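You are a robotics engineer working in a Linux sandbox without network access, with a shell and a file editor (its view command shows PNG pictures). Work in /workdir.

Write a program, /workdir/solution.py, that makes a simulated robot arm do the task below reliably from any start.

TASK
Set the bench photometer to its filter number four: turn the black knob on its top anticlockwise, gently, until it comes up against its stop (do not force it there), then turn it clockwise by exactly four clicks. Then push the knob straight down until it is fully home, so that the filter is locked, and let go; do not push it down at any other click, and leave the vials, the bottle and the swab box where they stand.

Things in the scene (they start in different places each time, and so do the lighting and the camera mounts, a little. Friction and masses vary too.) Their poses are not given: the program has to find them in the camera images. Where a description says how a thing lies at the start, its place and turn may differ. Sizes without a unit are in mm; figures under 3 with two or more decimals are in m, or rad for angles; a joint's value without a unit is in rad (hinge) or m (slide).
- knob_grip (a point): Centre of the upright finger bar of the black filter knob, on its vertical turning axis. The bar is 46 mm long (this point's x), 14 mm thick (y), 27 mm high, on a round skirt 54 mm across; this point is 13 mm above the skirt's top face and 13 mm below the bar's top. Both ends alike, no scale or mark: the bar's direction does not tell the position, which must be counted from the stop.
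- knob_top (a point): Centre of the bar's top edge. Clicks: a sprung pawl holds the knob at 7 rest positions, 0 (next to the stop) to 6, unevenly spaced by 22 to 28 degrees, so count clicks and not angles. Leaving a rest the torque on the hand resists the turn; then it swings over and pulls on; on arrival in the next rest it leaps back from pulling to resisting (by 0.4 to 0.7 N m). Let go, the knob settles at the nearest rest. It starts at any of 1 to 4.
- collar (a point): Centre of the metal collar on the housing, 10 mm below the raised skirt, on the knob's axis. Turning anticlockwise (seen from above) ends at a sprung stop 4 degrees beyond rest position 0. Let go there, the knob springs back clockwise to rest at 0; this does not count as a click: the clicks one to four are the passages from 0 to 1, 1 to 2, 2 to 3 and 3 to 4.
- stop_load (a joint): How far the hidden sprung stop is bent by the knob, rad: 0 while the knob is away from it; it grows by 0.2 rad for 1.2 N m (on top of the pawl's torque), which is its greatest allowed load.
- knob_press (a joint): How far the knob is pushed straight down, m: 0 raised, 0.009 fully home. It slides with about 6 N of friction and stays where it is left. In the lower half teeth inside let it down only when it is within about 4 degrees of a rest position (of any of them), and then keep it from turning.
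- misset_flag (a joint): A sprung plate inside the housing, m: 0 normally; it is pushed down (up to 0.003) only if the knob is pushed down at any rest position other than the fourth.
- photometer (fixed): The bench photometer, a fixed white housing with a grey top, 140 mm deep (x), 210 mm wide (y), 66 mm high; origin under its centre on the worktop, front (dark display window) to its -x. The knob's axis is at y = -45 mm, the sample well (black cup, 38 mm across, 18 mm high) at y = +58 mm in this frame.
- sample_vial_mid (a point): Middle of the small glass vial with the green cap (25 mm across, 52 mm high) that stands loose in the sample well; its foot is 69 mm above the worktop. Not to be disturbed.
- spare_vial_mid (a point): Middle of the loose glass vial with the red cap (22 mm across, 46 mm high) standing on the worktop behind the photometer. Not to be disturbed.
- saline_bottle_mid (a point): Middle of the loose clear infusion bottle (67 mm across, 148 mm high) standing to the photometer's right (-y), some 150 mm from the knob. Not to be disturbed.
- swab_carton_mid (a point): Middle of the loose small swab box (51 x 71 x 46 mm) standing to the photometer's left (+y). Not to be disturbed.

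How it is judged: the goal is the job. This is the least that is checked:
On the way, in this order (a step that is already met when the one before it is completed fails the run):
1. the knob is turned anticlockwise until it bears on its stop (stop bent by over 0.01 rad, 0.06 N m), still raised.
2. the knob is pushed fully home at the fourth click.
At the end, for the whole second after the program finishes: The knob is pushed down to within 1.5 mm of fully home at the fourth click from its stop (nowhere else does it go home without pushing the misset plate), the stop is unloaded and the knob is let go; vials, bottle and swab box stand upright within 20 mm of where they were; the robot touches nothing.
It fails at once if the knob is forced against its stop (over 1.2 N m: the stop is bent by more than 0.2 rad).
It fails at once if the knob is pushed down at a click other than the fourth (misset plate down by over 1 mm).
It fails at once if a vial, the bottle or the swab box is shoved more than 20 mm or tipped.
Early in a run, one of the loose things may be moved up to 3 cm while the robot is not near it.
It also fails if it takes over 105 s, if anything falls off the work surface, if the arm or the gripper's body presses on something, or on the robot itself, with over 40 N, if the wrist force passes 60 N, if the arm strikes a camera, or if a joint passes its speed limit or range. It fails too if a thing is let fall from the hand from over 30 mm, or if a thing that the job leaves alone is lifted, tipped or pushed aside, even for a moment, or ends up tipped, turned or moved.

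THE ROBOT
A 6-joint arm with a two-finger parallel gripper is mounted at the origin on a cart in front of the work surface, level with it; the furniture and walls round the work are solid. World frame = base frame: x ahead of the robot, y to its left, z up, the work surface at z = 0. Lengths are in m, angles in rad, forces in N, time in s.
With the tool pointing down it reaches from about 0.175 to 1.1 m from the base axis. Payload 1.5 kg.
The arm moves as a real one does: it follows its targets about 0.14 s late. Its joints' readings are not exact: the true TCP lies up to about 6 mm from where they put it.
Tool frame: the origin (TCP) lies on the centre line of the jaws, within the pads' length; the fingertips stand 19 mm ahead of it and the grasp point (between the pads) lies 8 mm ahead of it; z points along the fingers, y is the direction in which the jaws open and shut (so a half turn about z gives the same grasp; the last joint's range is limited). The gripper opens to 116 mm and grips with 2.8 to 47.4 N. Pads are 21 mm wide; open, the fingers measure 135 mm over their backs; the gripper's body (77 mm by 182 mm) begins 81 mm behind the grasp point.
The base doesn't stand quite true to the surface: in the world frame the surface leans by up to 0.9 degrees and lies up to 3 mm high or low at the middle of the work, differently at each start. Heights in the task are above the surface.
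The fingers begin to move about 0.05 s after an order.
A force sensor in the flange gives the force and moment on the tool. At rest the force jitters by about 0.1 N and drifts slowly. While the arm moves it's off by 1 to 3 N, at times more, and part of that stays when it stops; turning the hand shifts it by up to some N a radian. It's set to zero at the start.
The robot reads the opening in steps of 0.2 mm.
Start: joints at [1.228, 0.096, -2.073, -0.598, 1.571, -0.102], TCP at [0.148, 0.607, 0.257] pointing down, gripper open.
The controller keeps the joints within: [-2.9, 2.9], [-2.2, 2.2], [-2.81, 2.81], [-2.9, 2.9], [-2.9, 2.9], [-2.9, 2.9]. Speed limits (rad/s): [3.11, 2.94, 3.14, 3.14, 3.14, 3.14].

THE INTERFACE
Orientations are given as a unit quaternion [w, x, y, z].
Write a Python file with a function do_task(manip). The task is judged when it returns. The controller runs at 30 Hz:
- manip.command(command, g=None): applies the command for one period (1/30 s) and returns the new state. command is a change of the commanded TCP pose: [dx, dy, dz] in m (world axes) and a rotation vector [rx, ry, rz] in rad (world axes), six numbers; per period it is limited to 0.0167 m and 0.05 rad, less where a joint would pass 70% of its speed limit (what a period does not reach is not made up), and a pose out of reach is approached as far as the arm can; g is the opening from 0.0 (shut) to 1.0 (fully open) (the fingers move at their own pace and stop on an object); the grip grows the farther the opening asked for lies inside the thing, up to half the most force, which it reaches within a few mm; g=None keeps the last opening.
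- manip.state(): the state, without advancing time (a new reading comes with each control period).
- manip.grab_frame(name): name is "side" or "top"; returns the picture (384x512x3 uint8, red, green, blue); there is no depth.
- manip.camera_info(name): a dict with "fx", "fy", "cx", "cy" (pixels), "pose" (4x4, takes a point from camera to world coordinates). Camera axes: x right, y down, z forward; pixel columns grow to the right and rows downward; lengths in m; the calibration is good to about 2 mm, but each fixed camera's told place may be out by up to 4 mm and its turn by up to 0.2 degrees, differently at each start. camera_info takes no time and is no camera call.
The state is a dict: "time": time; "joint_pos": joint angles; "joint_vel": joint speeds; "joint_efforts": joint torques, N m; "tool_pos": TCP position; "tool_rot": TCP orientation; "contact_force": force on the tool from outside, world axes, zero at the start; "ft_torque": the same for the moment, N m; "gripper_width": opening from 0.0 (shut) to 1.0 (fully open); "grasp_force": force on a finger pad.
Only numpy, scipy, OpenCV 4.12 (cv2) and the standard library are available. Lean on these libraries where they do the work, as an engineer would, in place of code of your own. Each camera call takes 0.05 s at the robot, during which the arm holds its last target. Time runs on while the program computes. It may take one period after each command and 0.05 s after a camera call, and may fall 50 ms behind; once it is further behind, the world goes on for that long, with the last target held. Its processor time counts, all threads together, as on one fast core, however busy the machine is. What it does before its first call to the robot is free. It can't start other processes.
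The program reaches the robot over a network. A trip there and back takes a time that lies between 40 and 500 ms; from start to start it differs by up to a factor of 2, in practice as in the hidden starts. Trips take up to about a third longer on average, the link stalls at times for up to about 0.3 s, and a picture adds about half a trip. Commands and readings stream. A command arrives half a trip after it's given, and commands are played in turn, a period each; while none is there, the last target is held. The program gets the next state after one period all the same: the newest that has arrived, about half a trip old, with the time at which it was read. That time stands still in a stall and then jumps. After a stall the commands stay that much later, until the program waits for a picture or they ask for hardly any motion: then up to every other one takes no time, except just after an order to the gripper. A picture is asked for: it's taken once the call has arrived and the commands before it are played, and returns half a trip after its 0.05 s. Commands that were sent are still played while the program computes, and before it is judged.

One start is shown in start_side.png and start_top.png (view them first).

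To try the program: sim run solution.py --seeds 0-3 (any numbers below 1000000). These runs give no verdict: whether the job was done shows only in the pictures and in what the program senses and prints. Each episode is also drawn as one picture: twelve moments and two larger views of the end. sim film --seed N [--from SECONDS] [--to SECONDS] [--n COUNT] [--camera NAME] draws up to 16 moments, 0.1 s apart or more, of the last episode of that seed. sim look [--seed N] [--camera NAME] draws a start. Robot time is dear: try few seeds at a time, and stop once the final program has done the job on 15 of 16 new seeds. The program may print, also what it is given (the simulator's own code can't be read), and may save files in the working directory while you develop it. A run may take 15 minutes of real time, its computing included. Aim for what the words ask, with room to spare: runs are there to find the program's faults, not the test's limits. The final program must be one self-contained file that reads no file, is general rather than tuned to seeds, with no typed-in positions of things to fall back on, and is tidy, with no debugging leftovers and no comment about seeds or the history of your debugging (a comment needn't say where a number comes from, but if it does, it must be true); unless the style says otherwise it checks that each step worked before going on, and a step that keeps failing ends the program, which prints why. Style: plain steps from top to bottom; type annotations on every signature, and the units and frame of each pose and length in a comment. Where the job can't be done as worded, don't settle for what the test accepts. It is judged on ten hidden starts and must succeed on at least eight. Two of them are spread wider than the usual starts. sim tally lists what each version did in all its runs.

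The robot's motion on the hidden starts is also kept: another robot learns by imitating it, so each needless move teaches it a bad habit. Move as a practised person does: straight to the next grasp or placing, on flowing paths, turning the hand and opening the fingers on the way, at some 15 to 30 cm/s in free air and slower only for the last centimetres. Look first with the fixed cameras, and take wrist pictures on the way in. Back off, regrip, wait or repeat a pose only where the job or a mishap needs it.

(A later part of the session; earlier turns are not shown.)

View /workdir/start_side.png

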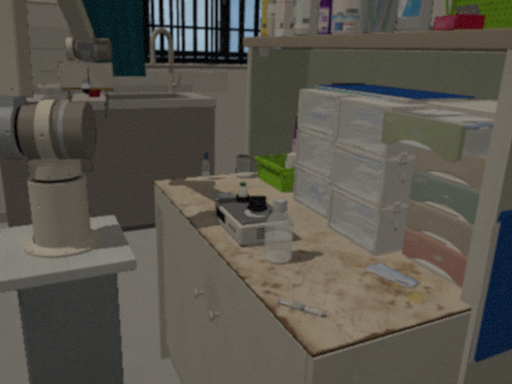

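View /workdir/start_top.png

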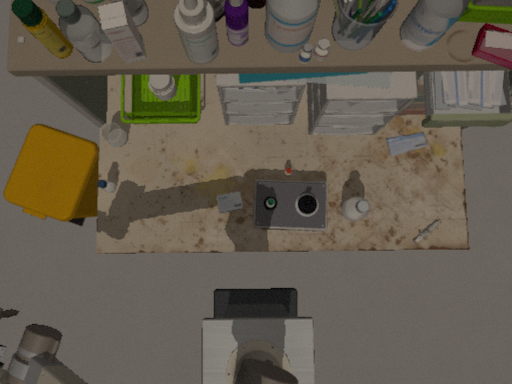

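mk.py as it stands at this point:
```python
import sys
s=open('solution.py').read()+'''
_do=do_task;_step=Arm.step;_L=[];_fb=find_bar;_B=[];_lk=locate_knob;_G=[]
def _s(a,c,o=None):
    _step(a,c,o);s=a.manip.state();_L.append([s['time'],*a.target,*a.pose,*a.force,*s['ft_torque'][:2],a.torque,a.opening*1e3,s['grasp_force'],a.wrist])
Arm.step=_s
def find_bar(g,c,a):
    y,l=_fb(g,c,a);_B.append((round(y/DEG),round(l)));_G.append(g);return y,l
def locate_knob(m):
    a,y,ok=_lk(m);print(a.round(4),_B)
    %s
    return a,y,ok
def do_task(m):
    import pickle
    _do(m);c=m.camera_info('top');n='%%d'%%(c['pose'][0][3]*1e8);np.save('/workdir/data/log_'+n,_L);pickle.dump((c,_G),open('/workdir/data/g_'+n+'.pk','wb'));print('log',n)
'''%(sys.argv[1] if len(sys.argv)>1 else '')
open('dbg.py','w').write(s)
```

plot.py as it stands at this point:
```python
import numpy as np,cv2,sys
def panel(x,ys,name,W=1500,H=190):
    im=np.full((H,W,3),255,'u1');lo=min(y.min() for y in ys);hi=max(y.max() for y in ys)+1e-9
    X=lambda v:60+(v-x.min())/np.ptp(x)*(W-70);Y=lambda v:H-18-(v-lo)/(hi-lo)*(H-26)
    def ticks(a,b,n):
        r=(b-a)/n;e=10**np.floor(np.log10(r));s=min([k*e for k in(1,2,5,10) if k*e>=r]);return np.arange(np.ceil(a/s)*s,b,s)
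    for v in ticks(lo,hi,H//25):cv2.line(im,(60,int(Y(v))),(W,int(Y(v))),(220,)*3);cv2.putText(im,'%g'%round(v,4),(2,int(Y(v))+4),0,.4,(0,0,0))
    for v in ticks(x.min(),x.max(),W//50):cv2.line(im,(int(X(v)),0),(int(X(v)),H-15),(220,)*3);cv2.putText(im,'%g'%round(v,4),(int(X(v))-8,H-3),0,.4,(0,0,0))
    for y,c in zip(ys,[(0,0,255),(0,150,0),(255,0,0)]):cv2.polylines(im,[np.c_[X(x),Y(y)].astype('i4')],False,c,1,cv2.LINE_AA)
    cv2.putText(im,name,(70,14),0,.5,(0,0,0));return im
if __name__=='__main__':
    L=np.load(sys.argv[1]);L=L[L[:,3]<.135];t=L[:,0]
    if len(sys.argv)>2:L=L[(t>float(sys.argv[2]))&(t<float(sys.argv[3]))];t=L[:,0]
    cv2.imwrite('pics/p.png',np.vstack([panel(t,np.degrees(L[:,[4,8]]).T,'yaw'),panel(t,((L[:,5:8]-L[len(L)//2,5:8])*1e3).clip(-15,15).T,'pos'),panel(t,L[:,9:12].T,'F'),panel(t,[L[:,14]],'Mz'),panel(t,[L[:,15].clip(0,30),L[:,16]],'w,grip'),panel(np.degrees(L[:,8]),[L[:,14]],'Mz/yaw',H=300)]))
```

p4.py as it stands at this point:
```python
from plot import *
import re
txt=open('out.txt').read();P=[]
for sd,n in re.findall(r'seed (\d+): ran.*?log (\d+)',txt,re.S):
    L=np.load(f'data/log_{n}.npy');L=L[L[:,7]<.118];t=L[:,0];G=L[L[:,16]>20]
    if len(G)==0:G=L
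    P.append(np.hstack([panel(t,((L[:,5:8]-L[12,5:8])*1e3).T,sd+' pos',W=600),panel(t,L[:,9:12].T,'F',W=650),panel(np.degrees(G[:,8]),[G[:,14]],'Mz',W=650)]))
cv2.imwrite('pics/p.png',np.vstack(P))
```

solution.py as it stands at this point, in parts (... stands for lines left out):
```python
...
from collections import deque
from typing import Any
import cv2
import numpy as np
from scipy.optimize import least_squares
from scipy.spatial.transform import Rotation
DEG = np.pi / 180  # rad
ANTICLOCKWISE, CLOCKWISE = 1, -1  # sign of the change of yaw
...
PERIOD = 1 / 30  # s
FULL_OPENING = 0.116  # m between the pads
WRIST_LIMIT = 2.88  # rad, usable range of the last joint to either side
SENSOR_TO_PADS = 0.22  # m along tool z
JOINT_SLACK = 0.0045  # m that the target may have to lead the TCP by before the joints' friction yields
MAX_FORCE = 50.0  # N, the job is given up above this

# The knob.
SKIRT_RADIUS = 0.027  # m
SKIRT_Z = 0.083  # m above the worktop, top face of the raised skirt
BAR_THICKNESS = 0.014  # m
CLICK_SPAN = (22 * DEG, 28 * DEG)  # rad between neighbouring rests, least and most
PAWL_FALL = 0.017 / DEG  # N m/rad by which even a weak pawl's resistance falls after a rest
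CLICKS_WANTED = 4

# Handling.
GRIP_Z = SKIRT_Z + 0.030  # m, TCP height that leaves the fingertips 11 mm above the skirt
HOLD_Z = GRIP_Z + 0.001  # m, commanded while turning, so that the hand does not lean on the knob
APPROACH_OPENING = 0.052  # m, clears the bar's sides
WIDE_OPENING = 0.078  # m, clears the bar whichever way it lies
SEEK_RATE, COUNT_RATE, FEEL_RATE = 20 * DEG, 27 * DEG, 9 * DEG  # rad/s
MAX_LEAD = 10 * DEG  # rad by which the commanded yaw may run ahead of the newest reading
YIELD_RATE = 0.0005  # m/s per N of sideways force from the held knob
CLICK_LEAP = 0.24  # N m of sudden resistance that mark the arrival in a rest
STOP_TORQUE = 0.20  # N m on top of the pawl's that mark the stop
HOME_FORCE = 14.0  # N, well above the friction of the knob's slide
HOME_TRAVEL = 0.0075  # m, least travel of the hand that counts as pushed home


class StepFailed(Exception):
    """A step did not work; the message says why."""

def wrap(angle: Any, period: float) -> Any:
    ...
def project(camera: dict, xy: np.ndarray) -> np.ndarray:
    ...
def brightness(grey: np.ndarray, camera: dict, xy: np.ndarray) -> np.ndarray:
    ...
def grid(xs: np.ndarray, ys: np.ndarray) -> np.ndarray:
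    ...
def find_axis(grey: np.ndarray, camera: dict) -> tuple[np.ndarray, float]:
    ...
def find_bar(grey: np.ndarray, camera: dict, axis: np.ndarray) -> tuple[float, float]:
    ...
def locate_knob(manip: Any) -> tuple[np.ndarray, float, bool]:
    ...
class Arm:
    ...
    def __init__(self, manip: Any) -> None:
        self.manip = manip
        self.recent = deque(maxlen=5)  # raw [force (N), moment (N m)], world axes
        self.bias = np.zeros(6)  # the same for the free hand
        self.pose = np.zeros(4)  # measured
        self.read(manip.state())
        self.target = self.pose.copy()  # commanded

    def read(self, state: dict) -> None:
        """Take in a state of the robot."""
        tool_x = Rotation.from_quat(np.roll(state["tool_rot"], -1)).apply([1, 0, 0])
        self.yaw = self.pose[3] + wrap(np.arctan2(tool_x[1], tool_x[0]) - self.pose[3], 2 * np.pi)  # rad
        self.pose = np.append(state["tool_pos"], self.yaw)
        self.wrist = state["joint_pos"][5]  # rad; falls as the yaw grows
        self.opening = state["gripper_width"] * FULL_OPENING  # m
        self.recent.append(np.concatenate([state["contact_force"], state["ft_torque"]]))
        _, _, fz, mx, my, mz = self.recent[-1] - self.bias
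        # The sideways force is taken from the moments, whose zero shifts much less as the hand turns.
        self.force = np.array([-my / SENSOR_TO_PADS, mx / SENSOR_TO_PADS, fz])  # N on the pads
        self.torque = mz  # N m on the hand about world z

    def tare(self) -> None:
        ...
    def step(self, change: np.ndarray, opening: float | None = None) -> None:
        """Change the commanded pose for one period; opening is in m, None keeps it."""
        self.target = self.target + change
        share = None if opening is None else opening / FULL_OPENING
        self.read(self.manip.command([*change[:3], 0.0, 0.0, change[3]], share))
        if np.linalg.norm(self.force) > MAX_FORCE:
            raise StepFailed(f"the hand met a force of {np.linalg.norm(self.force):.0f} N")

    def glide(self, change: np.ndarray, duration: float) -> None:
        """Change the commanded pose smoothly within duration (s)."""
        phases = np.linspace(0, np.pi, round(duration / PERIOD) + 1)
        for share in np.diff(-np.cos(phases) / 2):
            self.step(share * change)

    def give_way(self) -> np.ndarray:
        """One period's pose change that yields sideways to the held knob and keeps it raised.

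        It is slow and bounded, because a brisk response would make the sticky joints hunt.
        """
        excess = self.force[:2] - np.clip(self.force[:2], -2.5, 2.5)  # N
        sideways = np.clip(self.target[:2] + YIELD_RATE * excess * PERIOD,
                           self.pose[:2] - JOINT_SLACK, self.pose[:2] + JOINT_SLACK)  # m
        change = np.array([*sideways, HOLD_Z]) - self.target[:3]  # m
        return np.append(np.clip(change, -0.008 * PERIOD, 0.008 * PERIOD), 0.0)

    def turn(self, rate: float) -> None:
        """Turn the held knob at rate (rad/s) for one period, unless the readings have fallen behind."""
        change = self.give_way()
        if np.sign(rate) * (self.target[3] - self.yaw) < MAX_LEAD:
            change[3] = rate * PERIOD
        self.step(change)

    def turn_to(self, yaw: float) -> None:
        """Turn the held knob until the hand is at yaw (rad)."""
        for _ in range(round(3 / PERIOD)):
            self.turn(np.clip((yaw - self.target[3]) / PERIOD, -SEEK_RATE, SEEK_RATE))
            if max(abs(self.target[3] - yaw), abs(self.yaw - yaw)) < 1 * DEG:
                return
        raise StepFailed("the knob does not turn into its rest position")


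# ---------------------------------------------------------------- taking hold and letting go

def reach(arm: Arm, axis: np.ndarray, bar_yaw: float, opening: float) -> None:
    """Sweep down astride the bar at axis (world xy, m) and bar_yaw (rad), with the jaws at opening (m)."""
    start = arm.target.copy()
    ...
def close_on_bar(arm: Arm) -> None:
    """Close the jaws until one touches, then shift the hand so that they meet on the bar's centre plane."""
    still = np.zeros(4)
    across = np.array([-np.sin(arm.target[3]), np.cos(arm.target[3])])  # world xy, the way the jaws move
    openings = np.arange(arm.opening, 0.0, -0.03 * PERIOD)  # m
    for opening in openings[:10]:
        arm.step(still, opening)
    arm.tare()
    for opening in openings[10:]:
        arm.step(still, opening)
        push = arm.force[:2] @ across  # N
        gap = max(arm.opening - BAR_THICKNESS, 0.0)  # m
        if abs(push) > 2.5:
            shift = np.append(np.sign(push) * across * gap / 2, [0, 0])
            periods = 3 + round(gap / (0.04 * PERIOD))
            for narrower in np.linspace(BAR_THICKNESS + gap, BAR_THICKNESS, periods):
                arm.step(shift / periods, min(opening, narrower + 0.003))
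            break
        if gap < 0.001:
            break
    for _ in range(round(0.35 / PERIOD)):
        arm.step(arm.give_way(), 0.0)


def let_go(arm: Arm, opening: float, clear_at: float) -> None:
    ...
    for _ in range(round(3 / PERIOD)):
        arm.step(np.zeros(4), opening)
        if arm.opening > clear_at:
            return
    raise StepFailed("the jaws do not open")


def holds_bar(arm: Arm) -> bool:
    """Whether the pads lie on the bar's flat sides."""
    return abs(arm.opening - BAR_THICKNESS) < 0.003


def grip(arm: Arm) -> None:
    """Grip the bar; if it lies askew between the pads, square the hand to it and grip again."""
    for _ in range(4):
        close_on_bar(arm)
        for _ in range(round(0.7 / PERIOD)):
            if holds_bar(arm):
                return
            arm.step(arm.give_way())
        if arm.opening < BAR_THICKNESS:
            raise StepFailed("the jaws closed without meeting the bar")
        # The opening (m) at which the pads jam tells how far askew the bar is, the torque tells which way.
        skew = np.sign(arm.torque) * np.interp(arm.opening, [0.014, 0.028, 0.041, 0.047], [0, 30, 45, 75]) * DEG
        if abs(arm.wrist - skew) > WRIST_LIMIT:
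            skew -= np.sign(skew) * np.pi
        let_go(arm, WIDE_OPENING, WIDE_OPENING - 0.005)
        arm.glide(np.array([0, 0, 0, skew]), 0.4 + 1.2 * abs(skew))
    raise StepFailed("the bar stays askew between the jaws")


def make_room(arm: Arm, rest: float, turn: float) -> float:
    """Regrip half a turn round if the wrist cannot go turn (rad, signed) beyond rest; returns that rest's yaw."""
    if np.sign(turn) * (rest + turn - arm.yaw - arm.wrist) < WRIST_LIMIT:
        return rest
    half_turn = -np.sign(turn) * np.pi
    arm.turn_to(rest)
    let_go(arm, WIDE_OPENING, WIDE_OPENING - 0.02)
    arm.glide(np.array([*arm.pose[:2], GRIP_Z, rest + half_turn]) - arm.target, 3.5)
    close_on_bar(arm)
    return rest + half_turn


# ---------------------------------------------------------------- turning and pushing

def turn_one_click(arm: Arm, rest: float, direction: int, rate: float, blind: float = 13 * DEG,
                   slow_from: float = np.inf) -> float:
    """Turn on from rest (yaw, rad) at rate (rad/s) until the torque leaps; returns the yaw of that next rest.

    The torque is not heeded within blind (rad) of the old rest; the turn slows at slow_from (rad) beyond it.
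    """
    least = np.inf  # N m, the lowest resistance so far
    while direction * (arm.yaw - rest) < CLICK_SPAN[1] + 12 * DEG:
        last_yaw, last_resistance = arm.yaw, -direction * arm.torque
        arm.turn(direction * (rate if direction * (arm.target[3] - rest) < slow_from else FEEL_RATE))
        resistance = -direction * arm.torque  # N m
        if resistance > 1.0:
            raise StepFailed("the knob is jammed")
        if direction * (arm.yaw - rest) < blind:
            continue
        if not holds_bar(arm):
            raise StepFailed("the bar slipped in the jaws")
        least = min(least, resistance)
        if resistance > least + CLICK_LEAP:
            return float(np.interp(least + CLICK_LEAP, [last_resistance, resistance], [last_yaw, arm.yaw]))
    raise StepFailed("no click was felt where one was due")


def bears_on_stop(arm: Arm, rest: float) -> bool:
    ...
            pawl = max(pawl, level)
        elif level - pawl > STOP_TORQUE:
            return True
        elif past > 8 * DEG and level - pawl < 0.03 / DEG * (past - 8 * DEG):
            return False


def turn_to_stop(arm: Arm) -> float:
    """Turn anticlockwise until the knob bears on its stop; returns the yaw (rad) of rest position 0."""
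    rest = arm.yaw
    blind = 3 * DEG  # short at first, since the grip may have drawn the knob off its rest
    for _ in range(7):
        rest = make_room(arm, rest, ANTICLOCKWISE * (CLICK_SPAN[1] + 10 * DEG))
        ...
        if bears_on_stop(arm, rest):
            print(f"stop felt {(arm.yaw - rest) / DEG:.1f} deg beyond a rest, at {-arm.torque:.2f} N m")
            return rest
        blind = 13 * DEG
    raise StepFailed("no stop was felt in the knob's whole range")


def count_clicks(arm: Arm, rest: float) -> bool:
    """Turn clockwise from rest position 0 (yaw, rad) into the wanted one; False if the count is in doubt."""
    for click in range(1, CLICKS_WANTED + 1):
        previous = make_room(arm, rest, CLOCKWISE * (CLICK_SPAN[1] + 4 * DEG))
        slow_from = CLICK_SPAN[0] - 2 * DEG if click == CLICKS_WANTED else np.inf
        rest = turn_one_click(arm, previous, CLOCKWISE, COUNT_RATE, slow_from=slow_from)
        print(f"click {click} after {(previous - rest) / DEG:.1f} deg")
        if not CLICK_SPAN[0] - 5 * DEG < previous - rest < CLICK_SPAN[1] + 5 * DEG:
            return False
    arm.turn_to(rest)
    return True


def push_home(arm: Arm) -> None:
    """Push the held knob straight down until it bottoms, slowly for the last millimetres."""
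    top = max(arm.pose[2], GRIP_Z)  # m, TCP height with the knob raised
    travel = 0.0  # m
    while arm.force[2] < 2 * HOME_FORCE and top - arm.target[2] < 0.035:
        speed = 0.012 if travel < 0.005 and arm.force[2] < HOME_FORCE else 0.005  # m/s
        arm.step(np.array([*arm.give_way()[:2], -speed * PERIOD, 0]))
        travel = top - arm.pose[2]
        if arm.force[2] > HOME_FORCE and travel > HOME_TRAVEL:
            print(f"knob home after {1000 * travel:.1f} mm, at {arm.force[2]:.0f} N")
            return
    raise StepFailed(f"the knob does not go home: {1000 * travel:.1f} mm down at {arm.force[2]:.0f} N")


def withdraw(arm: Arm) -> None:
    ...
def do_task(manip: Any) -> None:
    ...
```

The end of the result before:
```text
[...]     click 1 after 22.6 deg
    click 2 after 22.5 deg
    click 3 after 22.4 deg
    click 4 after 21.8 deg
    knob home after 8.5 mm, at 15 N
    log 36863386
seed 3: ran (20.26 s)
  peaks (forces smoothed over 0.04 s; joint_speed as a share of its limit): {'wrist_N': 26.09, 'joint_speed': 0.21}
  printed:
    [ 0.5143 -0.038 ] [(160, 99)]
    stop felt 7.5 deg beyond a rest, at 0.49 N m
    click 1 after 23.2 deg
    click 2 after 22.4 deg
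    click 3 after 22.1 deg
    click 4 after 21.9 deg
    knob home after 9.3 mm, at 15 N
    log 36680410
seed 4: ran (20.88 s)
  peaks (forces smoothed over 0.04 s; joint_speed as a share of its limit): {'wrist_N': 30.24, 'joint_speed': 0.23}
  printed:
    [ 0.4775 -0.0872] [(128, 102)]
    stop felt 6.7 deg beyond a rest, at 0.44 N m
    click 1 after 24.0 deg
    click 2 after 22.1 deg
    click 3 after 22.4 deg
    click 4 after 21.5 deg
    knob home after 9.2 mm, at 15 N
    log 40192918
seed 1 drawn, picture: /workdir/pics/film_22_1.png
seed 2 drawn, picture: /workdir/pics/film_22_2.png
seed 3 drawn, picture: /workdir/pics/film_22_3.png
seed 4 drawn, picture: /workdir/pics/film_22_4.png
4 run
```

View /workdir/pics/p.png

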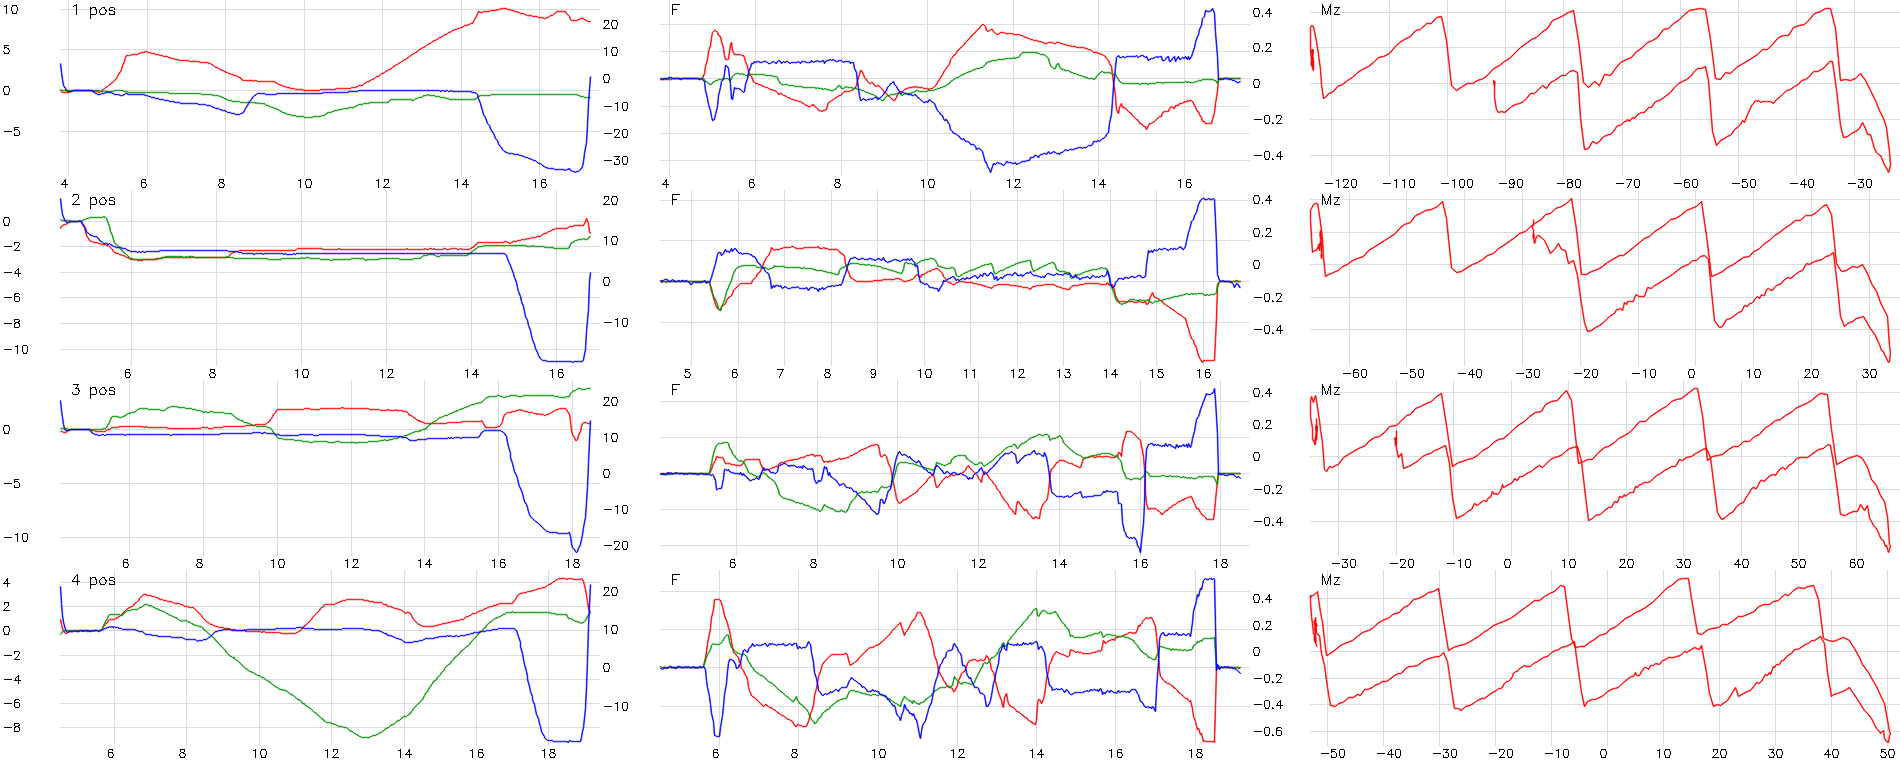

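```bash
cd /workdir; python3 - <<'E'
s=open('solution.py').read()
a=s.index("    def give_way");b=s.index("    def turn(self")
s=s[:a]+'''    def give_way(self) -> np.ndarray:
        """One period's pose change that yields sideways to the held knob and keeps it raised.

        The target has to lead the hand by some millimetres before the joints' friction gives. That lead is built
        up and taken back gradually, because a brisk response would make the arm hunt.
        """
        sag = max(self.raised_z - self.pose[2] - 0.0003, 0.0)  # m
        tug = max(-self.force[2] - 8.0, 0.0)  # N of needless upward pull
        goal = np.append(self.pose[:2] + COMPLIANCE * self.force[:2], self.raised_z + 4 * sag - COMPLIANCE * tug / 2)
        velocity = np.clip((goal - self.target[:3]) / YIELD_TIME, -0.012, 0.012)  # m/s
        return np.append(velocity * PERIOD, 0.0)

'''+s[b:]
s=s.replace('''        self.target = self.pose.copy()  # commanded
''','''        self.target = self.pose.copy()  # commanded
        self.raised_z = GRIP_Z  # m, measured TCP height at which the held knob is fully raised
''')
s=s.replace('''        push = arm.force[:2] @ across  # N
''','''        arm.raised_z = arm.pose[2]
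        push = arm.force[:2] @ across  # N
''')
import re
s=re.sub(r"YIELD_RATE = .*\n","COMPLIANCE = 0.0007  # m/N by which the target gives way to the held knob\nYIELD_TIME = 1.0  # s, time constant of that giving way\n",s)
s=re.sub(r"HOLD_Z = .*\n|JOINT_SLACK = .*\n","",s).replace("max(arm.pose[2], GRIP_Z)","max(arm.pose[2], arm.raised_z)").replace("27 * DEG, 9","24 * DEG, 9")
open('solution.py','w').write(s)
E
python3 mk.py "a=a+[0,.005]"; sim run dbg.py --seeds 1-4 | tee out.txt | grep -v click; python3 p4.py
```

View /workdir/pics/p.png

```text
seed 1: ran (19.12 s)
  peaks (forces smoothed over 0.04 s; joint_speed as a share of its limit): {'wrist_N': 35.64, 'joint_speed': 0.26}
  printed:
    [0.504  0.0683] [(88, 76)]
    stop felt 8.5 deg beyond a rest, at 0.47 N m
    knob home after 9.4 mm, at 15 N
    log 40519952
seed 2: ran (20.62 s)
  peaks (forces smoothed over 0.04 s; joint_speed as a share of its limit): {'wrist_N': 42.41, 'joint_speed': 0.2}
  printed:
    [ 0.5664 -0.0358] [(152, 66)]
    stop felt 7.1 deg beyond a rest, at 0.50 N m
    knob home after 10.8 mm, at 14 N
    log 36863386
seed 3: ran (20.99 s)
  peaks (forces smoothed over 0.04 s; joint_speed as a share of its limit): {'wrist_N': 30.26, 'joint_speed': 0.21}
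  printed:
    [ 0.5143 -0.038 ] [(160, 99)]
    stop felt 7.6 deg beyond a rest, at 0.49 N m
    knob home after 9.3 mm, at 14 N
    log 36680410
seed 4: ran (23.35 s)
  peaks (forces smoothed over 0.04 s; joint_speed as a share of its limit): {'wrist_N': 36.4, 'joint_speed': 0.23}
  printed:
    [ 0.4775 -0.0872] [(128, 102)]
    stop felt 8.0 deg beyond a rest, at 0.59 N m
    knob home after 9.2 mm, at 14 N
    log 40192918
seed 1 drawn, picture: /workdir/pics/film_26_1.png
seed 2 drawn, picture: /workdir/pics/film_26_2.png
seed 3 drawn, picture: /workdir/pics/film_26_3.png
seed 4 drawn, picture: /workdir/pics/film_26_4.png
4 run
```

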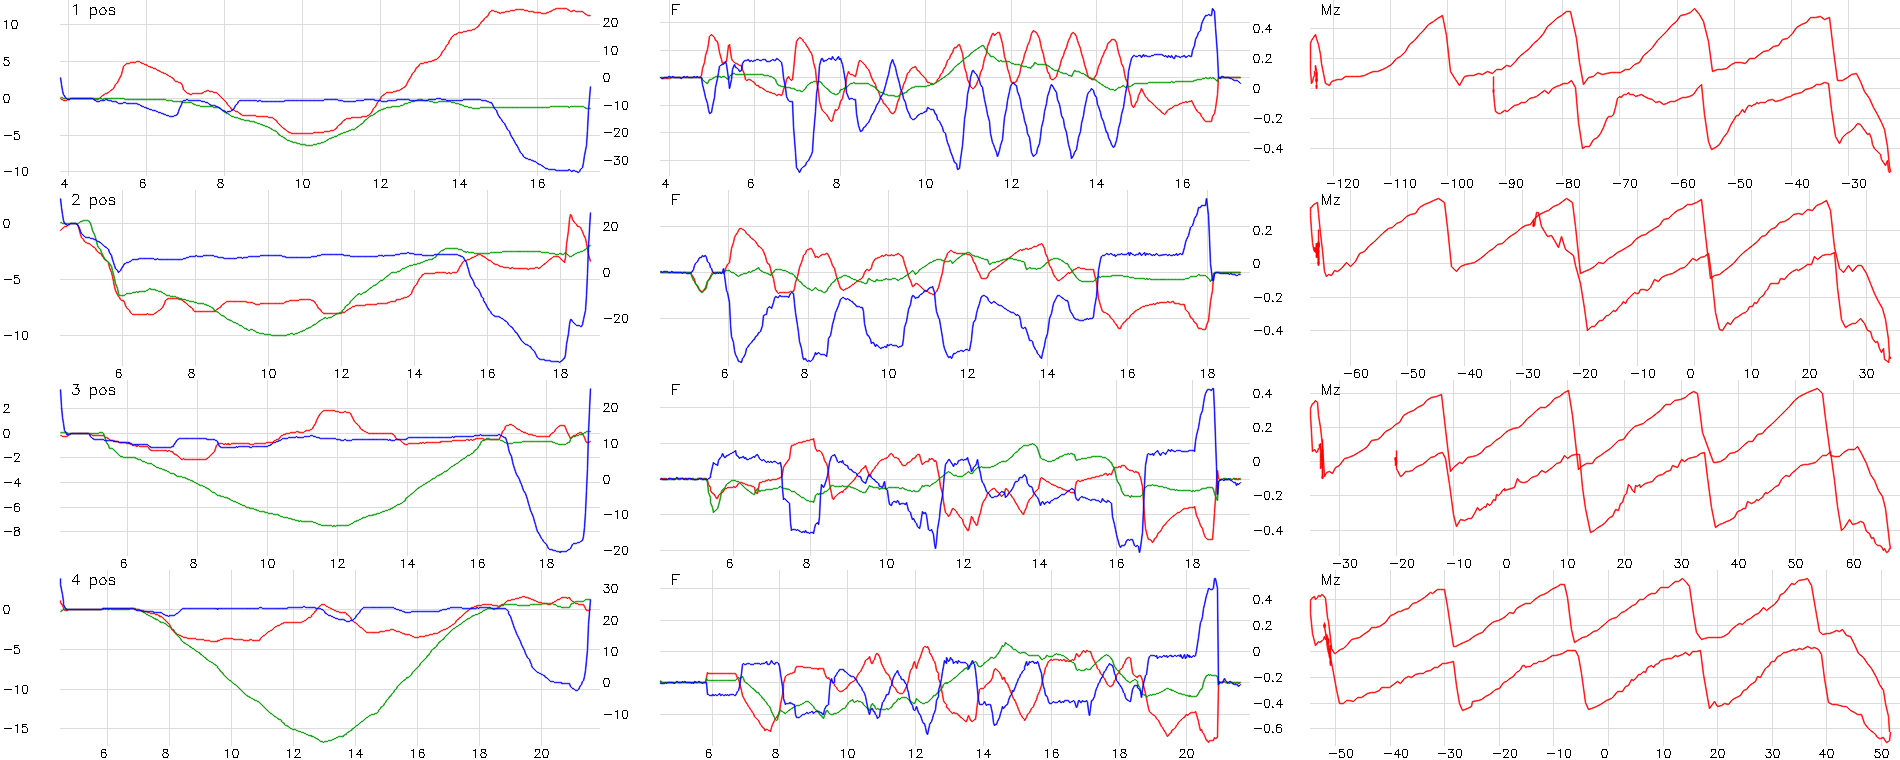

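```bash
cd /workdir; cat > p5.py <<'E'
from plot import *
import re
txt=open('out.txt').read();P=[]
for sd,n in re.findall(r'seed (\d+): ran.*?log (\d+)',txt,re.S):
    L=np.load(f'data/log_{n}.npy');L=L[L[:,16]>20];L=L[np.argmax(abs(L[:,4]-L[0,4])>0):];t=L[:,0]
    X=np.c_[np.cos(L[:,8]),np.sin(L[:,8])];E=[]
    for i in range(len(L)):
        x=X[:i+1]-X[:i+1].mean(0);p=L[:i+1,5:7]-L[:i+1,5:7].mean(0)
        E.append(-(x*p).sum()/((x*x).sum()+.003*(i+1)))
    E=np.array(E);M=L[:,14]-E*(X[:,0]*L[:,10]-X[:,1]*L[:,9])
    P.append(np.hstack([panel(t,[E*1e3,L[:,15]],sd+' e',W=500,H=260),panel(np.degrees(L[:,8]),[L[:,14],M],'Mz',W=1200,H=260)]))
cv2.imwrite('pics/p.png',np.vstack(P))
E
python3 p5.py
```

View /workdir/pics/p.png

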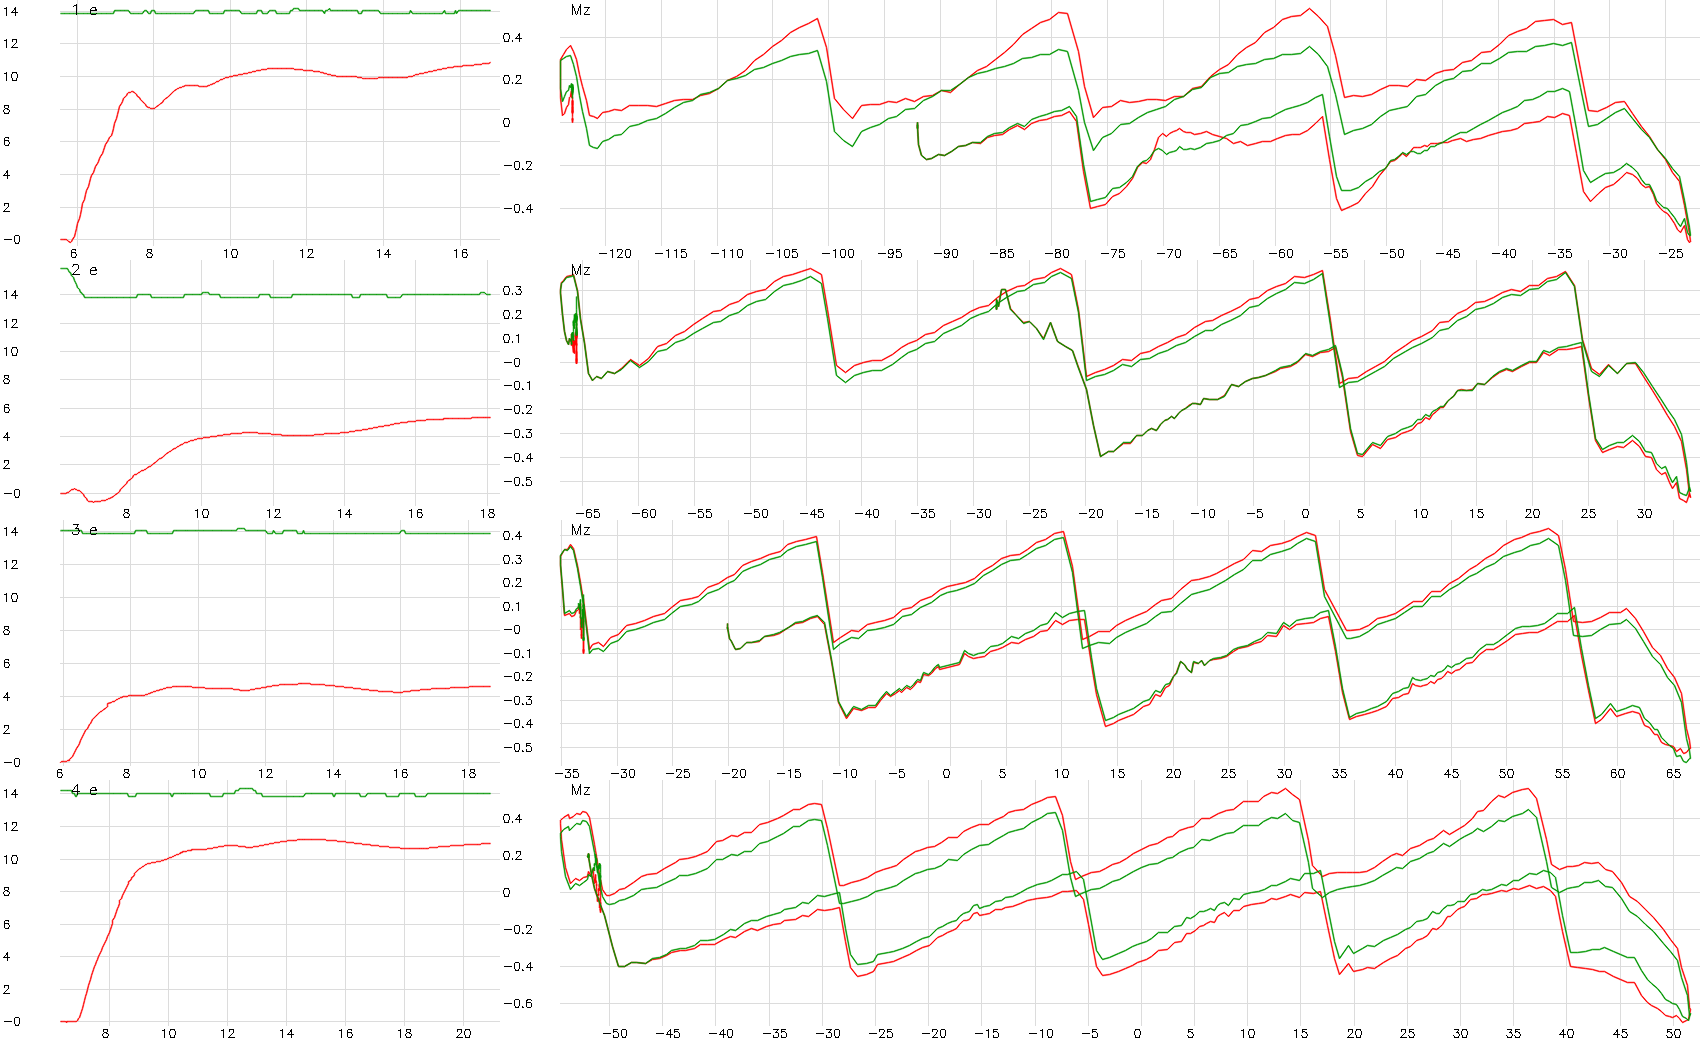

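```bash
cd /workdir; python3 - <<'E'
s=open('solution.py').read()
def rep(a,b):
    global s
    assert s.count(a)==1,a
    s=s.replace(a,b)
def sec(a,b,t):
    global s
    s=s[:s.index(a)]+t+s[s.index(b):]
rep('''        self.read(manip.state())
''','''        self.off_axis = 0.0  # m along tool x from the TCP to the held knob's axis
        self.trail = []  # poses measured while turning with the present grip
        self.read(manip.state())
''')
rep('''        self.torque = mz  # N m on the hand about world z
''','''        self.torque = mz - self.off_axis * np.cross(tool_x, self.force)[2]  # N m on the hand about the knob's axis
''')
rep('''        sag = max(''','''        if self.force[2] < -10.0:  # more than the slide's friction: the knob is at its top
            self.raised_z = min(self.raised_z, self.pose[2])
        sag = max(''')
rep("self.raised_z + 4 * sag - COMPLIANCE * tug / 2)","self.raised_z + 3 * sag - 0.0002 * tug)")
sec("    def turn(self","    def turn_to",'''    def turn(self, rate: float) -> None:
        """Turn about the held knob's axis at rate (rad/s) for one period, unless the readings have fallen behind."""
        # The arc along which the knob has led the hand so far shows where its axis is; a short arc counts little.
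        self.trail.append(self.pose)
        trail = np.array(self.trail)
        headings = np.column_stack([np.cos(trail[:, 3]), np.sin(trail[:, 3])])
        headings -= headings.mean(axis=0)
        self.off_axis = -np.sum(headings * trail[:, :2]) / (np.sum(headings ** 2) + 0.003 * len(trail))

        change = self.give_way()
        if np.sign(rate) * (self.target[3] - self.yaw) < MAX_LEAD:
            yaw = self.target[3]
            change += rate * PERIOD * np.array([self.off_axis * np.sin(yaw), -self.off_axis * np.cos(yaw), 0, 1])
        self.step(change)

''')
rep("openings = np.arange(arm.opening, 0.0,","openings = np.arange(arm.opening, BAR_THICKNESS / 2,")
rep('''    arm.tare()
''','''    arm.tare()
    arm.off_axis, arm.trail = 0.0, []
''')
rep('''narrower + 0.003))
''','''narrower + 0.003))
                if np.sign(push) * (arm.force[:2] @ across) < -2.5:
                    break
''')
sec("def holds_bar","def make_room",'''def grip(arm: Arm) -> None:
    """Grip the bar by its flat sides; if it lies askew between the pads, turn the way it urges the hand."""
    for _ in range(3):
        close_on_bar(arm)
        for _ in range(round(4 / PERIOD)):
            gap = arm.opening - BAR_THICKNESS  # m
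            if gap < -0.003:
                raise StepFailed("the jaws closed without meeting the bar")
            if gap < 0.001:
                arm.trail = []
                return
            if gap > 0.026:
                break
            arm.turn(np.clip(arm.torque / 0.1, -1, 1) * min(FEEL_RATE * gap / 0.002, COUNT_RATE))
        # The jaws have caught the bar by its ends or corners: come at it from another side.
        swing = np.copysign(65 * DEG, arm.torque)
        if abs(arm.wrist - swing) > WRIST_LIMIT - 30 * DEG:
            swing -= np.copysign(np.pi, swing)
        let_go(arm, WIDE_OPENING, WIDE_OPENING - 0.01)
        arm.glide(np.array([0, 0, GRIP_Z - arm.target[2], swing]), 1.2 * abs(swing))
    raise StepFailed("the bar stays askew between the jaws")


def jaws_pried(arm: Arm) -> bool:
    """Whether the bar has levered the jaws apart."""
    return arm.opening > BAR_THICKNESS + 0.003


''')
rep('''3.5)
    close_on_bar(arm)''','''3.5)
    grip(arm)''')
sec("def turn_one_click","def count_clicks",'''def turn_one_click(arm: Arm, rest: float, rate: float, blind: float = 12 * DEG,
                   slow_from: float = np.inf) -> float | None:
    """Turn on from rest (yaw, rad) at rate (rad/s, signed) until the torque leaps; returns that next rest's yaw.

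    The torque is not heeded within blind (rad) of the old rest; the turn slows at slow_from (rad) beyond it.
    Returns None if the resistance grew without having eased off before, which is no click.
    """
    direction = np.sign(rate)
    least = np.inf  # N m, the lowest resistance so far
    while direction * (arm.yaw - rest) < CLICK_SPAN[1] + 12 * DEG:
        last_yaw, last_resistance = arm.yaw, -direction * arm.torque
        arm.turn(rate if direction * (arm.target[3] - rest) < slow_from else direction * FEEL_RATE)
        resistance = -direction * arm.torque  # N m
        if resistance > MAX_TORQUE:
            return None
        if direction * (arm.yaw - rest) < blind:
            continue
        if jaws_pried(arm):
            return None
        least = min(least, resistance)
        leapt = max(least + CLICK_LEAP, 0.1)  # N m
        if resistance > leapt:
            arrival = float(np.interp(leapt, [last_resistance, resistance], [last_yaw, arm.yaw]))
            return arrival if least < 0.2 else None
    raise StepFailed("no click was felt where one was due")


def bears_on_stop(arm: Arm, rest: float) -> bool:
    """Feel on anticlockwise past the rest (yaw, rad) just reached: a pawl's resistance falls, the stop's grows."""
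    pawl = -arm.torque  # N m, the pawl's resistance at the rest
    while -arm.torque < MAX_TORQUE and not jaws_pried(arm):
        arm.turn(ANTICLOCKWISE * FEEL_RATE)
        past = arm.yaw - rest  # rad
        level = -arm.torque + PAWL_FALL * past  # N m, steady or falling as long as only the pawl resists
        if past < 4 * DEG:
            pawl = max(pawl, level)
        elif level - pawl > STOP_TORQUE:
            break
        elif past > 8 * DEG and level - pawl < 0.03 / DEG * (past - 8 * DEG):
            return False
    return True


def turn_to_stop(arm: Arm) -> float:
    """Turn anticlockwise until the knob bears on its stop; returns the yaw (rad) of rest position 0."""
    rest = None  # unknown until a click is felt, since the grip may have drawn the knob off its rest
    for _ in range(8):
        blind = (3 if rest is None else 12) * DEG
        start = make_room(arm, arm.yaw if rest is None else rest, ANTICLOCKWISE * (CLICK_SPAN[1] + 10 * DEG))
        rest = turn_one_click(arm, start, ANTICLOCKWISE * SEEK_RATE, blind)
        if rest is None:  # probably the stop, with its rest missed: back off and come again
            arm.turn_to(arm.yaw + CLOCKWISE * CLICK_SPAN[1])
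        elif bears_on_stop(arm, rest):
            print(f"stop felt {(arm.yaw - rest) / DEG:.1f} deg beyond a rest, at {-arm.torque:.2f} N m")
            return rest
    raise StepFailed("no stop was felt in the knob's whole range")


''')
rep('''CLOCKWISE, COUNT_RATE, slow_from=slow_from)
        print(f"click {click} after {(previous - rest) / DEG:.1f} deg")
        if not CLICK_SPAN[0] - 5 * DEG < previous - rest < CLICK_SPAN[1] + 5 * DEG:
            return False
''','''CLOCKWISE * COUNT_RATE, slow_from=slow_from)
        if rest is None or not CLICK_SPAN[0] - 5 * DEG < previous - rest < CLICK_SPAN[1] + 5 * DEG:
            print(f"click {click} was not felt as it should be")
            return False
        print(f"click {click} after {(previous - rest) / DEG:.1f} deg")
''')
rep("HOME_FORCE = ","MAX_TORQUE = 0.95  # N m, the knob is never turned on against more\nHOME_FORCE = ")
rep("\n# The knob.\n","DEADLINE = 100.0  # s, the job is given up after this\n\n# The knob.\n")
rep('''        self.wrist = state''','''        self.time = state["time"]  # s
        self.wrist = state''')
rep('''):.0f} N")

    def glide''','''):.0f} N")
        if self.time > DEADLINE:
            raise StepFailed("the time is up")

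    def glide''')
open('solution.py','w').write(s)
E
python3 mk.py "a=a+[0,.005]"; sim run dbg.py --seeds 1-2 > out.txt;  python3 mk.py "y+=35*DEG"; sim run dbg.py --seeds 5-5 >> out.txt; python3 mk.py "y+=85*DEG;ok=False"; sim run dbg.py --seeds 7-7 >> out.txt; python3 mk.py; sim run dbg.py --seeds 6-6 >> out.txt;sim run dbg.py --seeds 11-11 >> out.txt; cat out.txt; python3 p4.py
```

View /workdir/pics/p.png

```text
seed 1: ran (19.12 s)
  peaks (forces smoothed over 0.04 s; joint_speed as a share of its limit): {'wrist_N': 35.68, 'joint_speed': 0.26}
  printed:
    [0.504  0.0683] [(88, 76)]
    stop felt 6.7 deg beyond a rest, at 0.38 N m
    click 1 after 22.6 deg
    click 2 after 22.6 deg
    click 3 after 22.5 deg
    click 4 after 22.3 deg
    knob home after 9.5 mm, at 15 N
    log 40519952
seed 2: ran (20.22 s)
  peaks (forces smoothed over 0.04 s; joint_speed as a share of its limit): {'wrist_N': 38.64, 'joint_speed': 0.2}
  printed:
    [ 0.5664 -0.0358] [(152, 66)]
    stop felt 7.0 deg beyond a rest, at 0.50 N m
    click 1 after 23.2 deg
    click 2 after 22.1 deg
    click 3 after 22.6 deg
    click 4 after 21.8 deg
    knob home after 9.2 mm, at 14 N
    log 36863386
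seed 1 drawn, picture: /workdir/pics/film_28_1.png
seed 2 drawn, picture: /workdir/pics/film_28_2.png
2 run
seed 5: ran (19.83 s)
  peaks (forces smoothed over 0.04 s; joint_speed as a share of its limit): {'wrist_N': 36.56, 'joint_speed': 0.23}
  printed:
    [ 0.4472 -0.006 ] [(176, 428)]
    stop felt 7.3 deg beyond a rest, at 0.54 N m
    click 1 after 23.5 deg
    click 2 after 22.3 deg
    click 3 after 22.8 deg
    click 4 after 22.0 deg
    knob home after 9.3 mm, at 14 N
    log 36383484
seed 5 drawn, picture: /workdir/pics/film_29_5.png
1 run
seed 7: ran (25.47 s)
  peaks (forces smoothed over 0.04 s; joint_speed as a share of its limit): {'wrist_N': 44.34, 'joint_speed': 0.41}
  printed:
    [0.5286 0.0658] [(20, 127)]
    stop felt 6.8 deg beyond a rest, at 0.51 N m
    click 1 after 23.4 deg
    click 2 after 22.1 deg
    click 3 after 23.0 deg
    click 4 after 21.8 deg
    giving up: the knob does not go home: 6.5 mm down at 30 N
    log 37990915
seed 7 drawn, picture: /workdir/pics/film_30_7.png
1 run
seed 6: ran (20.72 s)
  peaks (forces smoothed over 0.04 s; joint_speed as a share of its limit): {'wrist_N': 46.18, 'joint_speed': 0.26}
  printed:
    [ 0.4612 -0.094 ] [(62, 208)]
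    stop felt 6.9 deg beyond a rest, at 0.47 N m
    click 1 after 22.7 deg
    click 2 after 22.7 deg
    click 3 after 22.5 deg
    click 4 after 22.1 deg
    knob home after 9.2 mm, at 14 N
    log 38731856
seed 6 drawn, picture: /workdir/pics/film_31_6.png
1 run
seed 11: ran (26.17 s)
  peaks (forces smoothed over 0.04 s; joint_speed as a share of its limit): {'wrist_N': 34.47, 'joint_speed': 0.22}
  printed:
    [ 0.5219 -0.1124] [(96, 3), (106, 15), (104, 23), (106, 26), (104, 30), (104, 26), (104, 26), (106, 25), (106, 23), (106, 15), (106, 16), (106, 16)]
    stop felt 7.4 deg beyond a rest, at 0.47 N m
    click 1 after 23.4 deg
    click 2 after 22.2 deg
    click 3 after 22.6 deg
    click 4 after 22.0 deg
    knob home after 9.3 mm, at 15 N
    log 35733248
seed 11 drawn, picture: /workdir/pics/film_32_11.png
1 run
```

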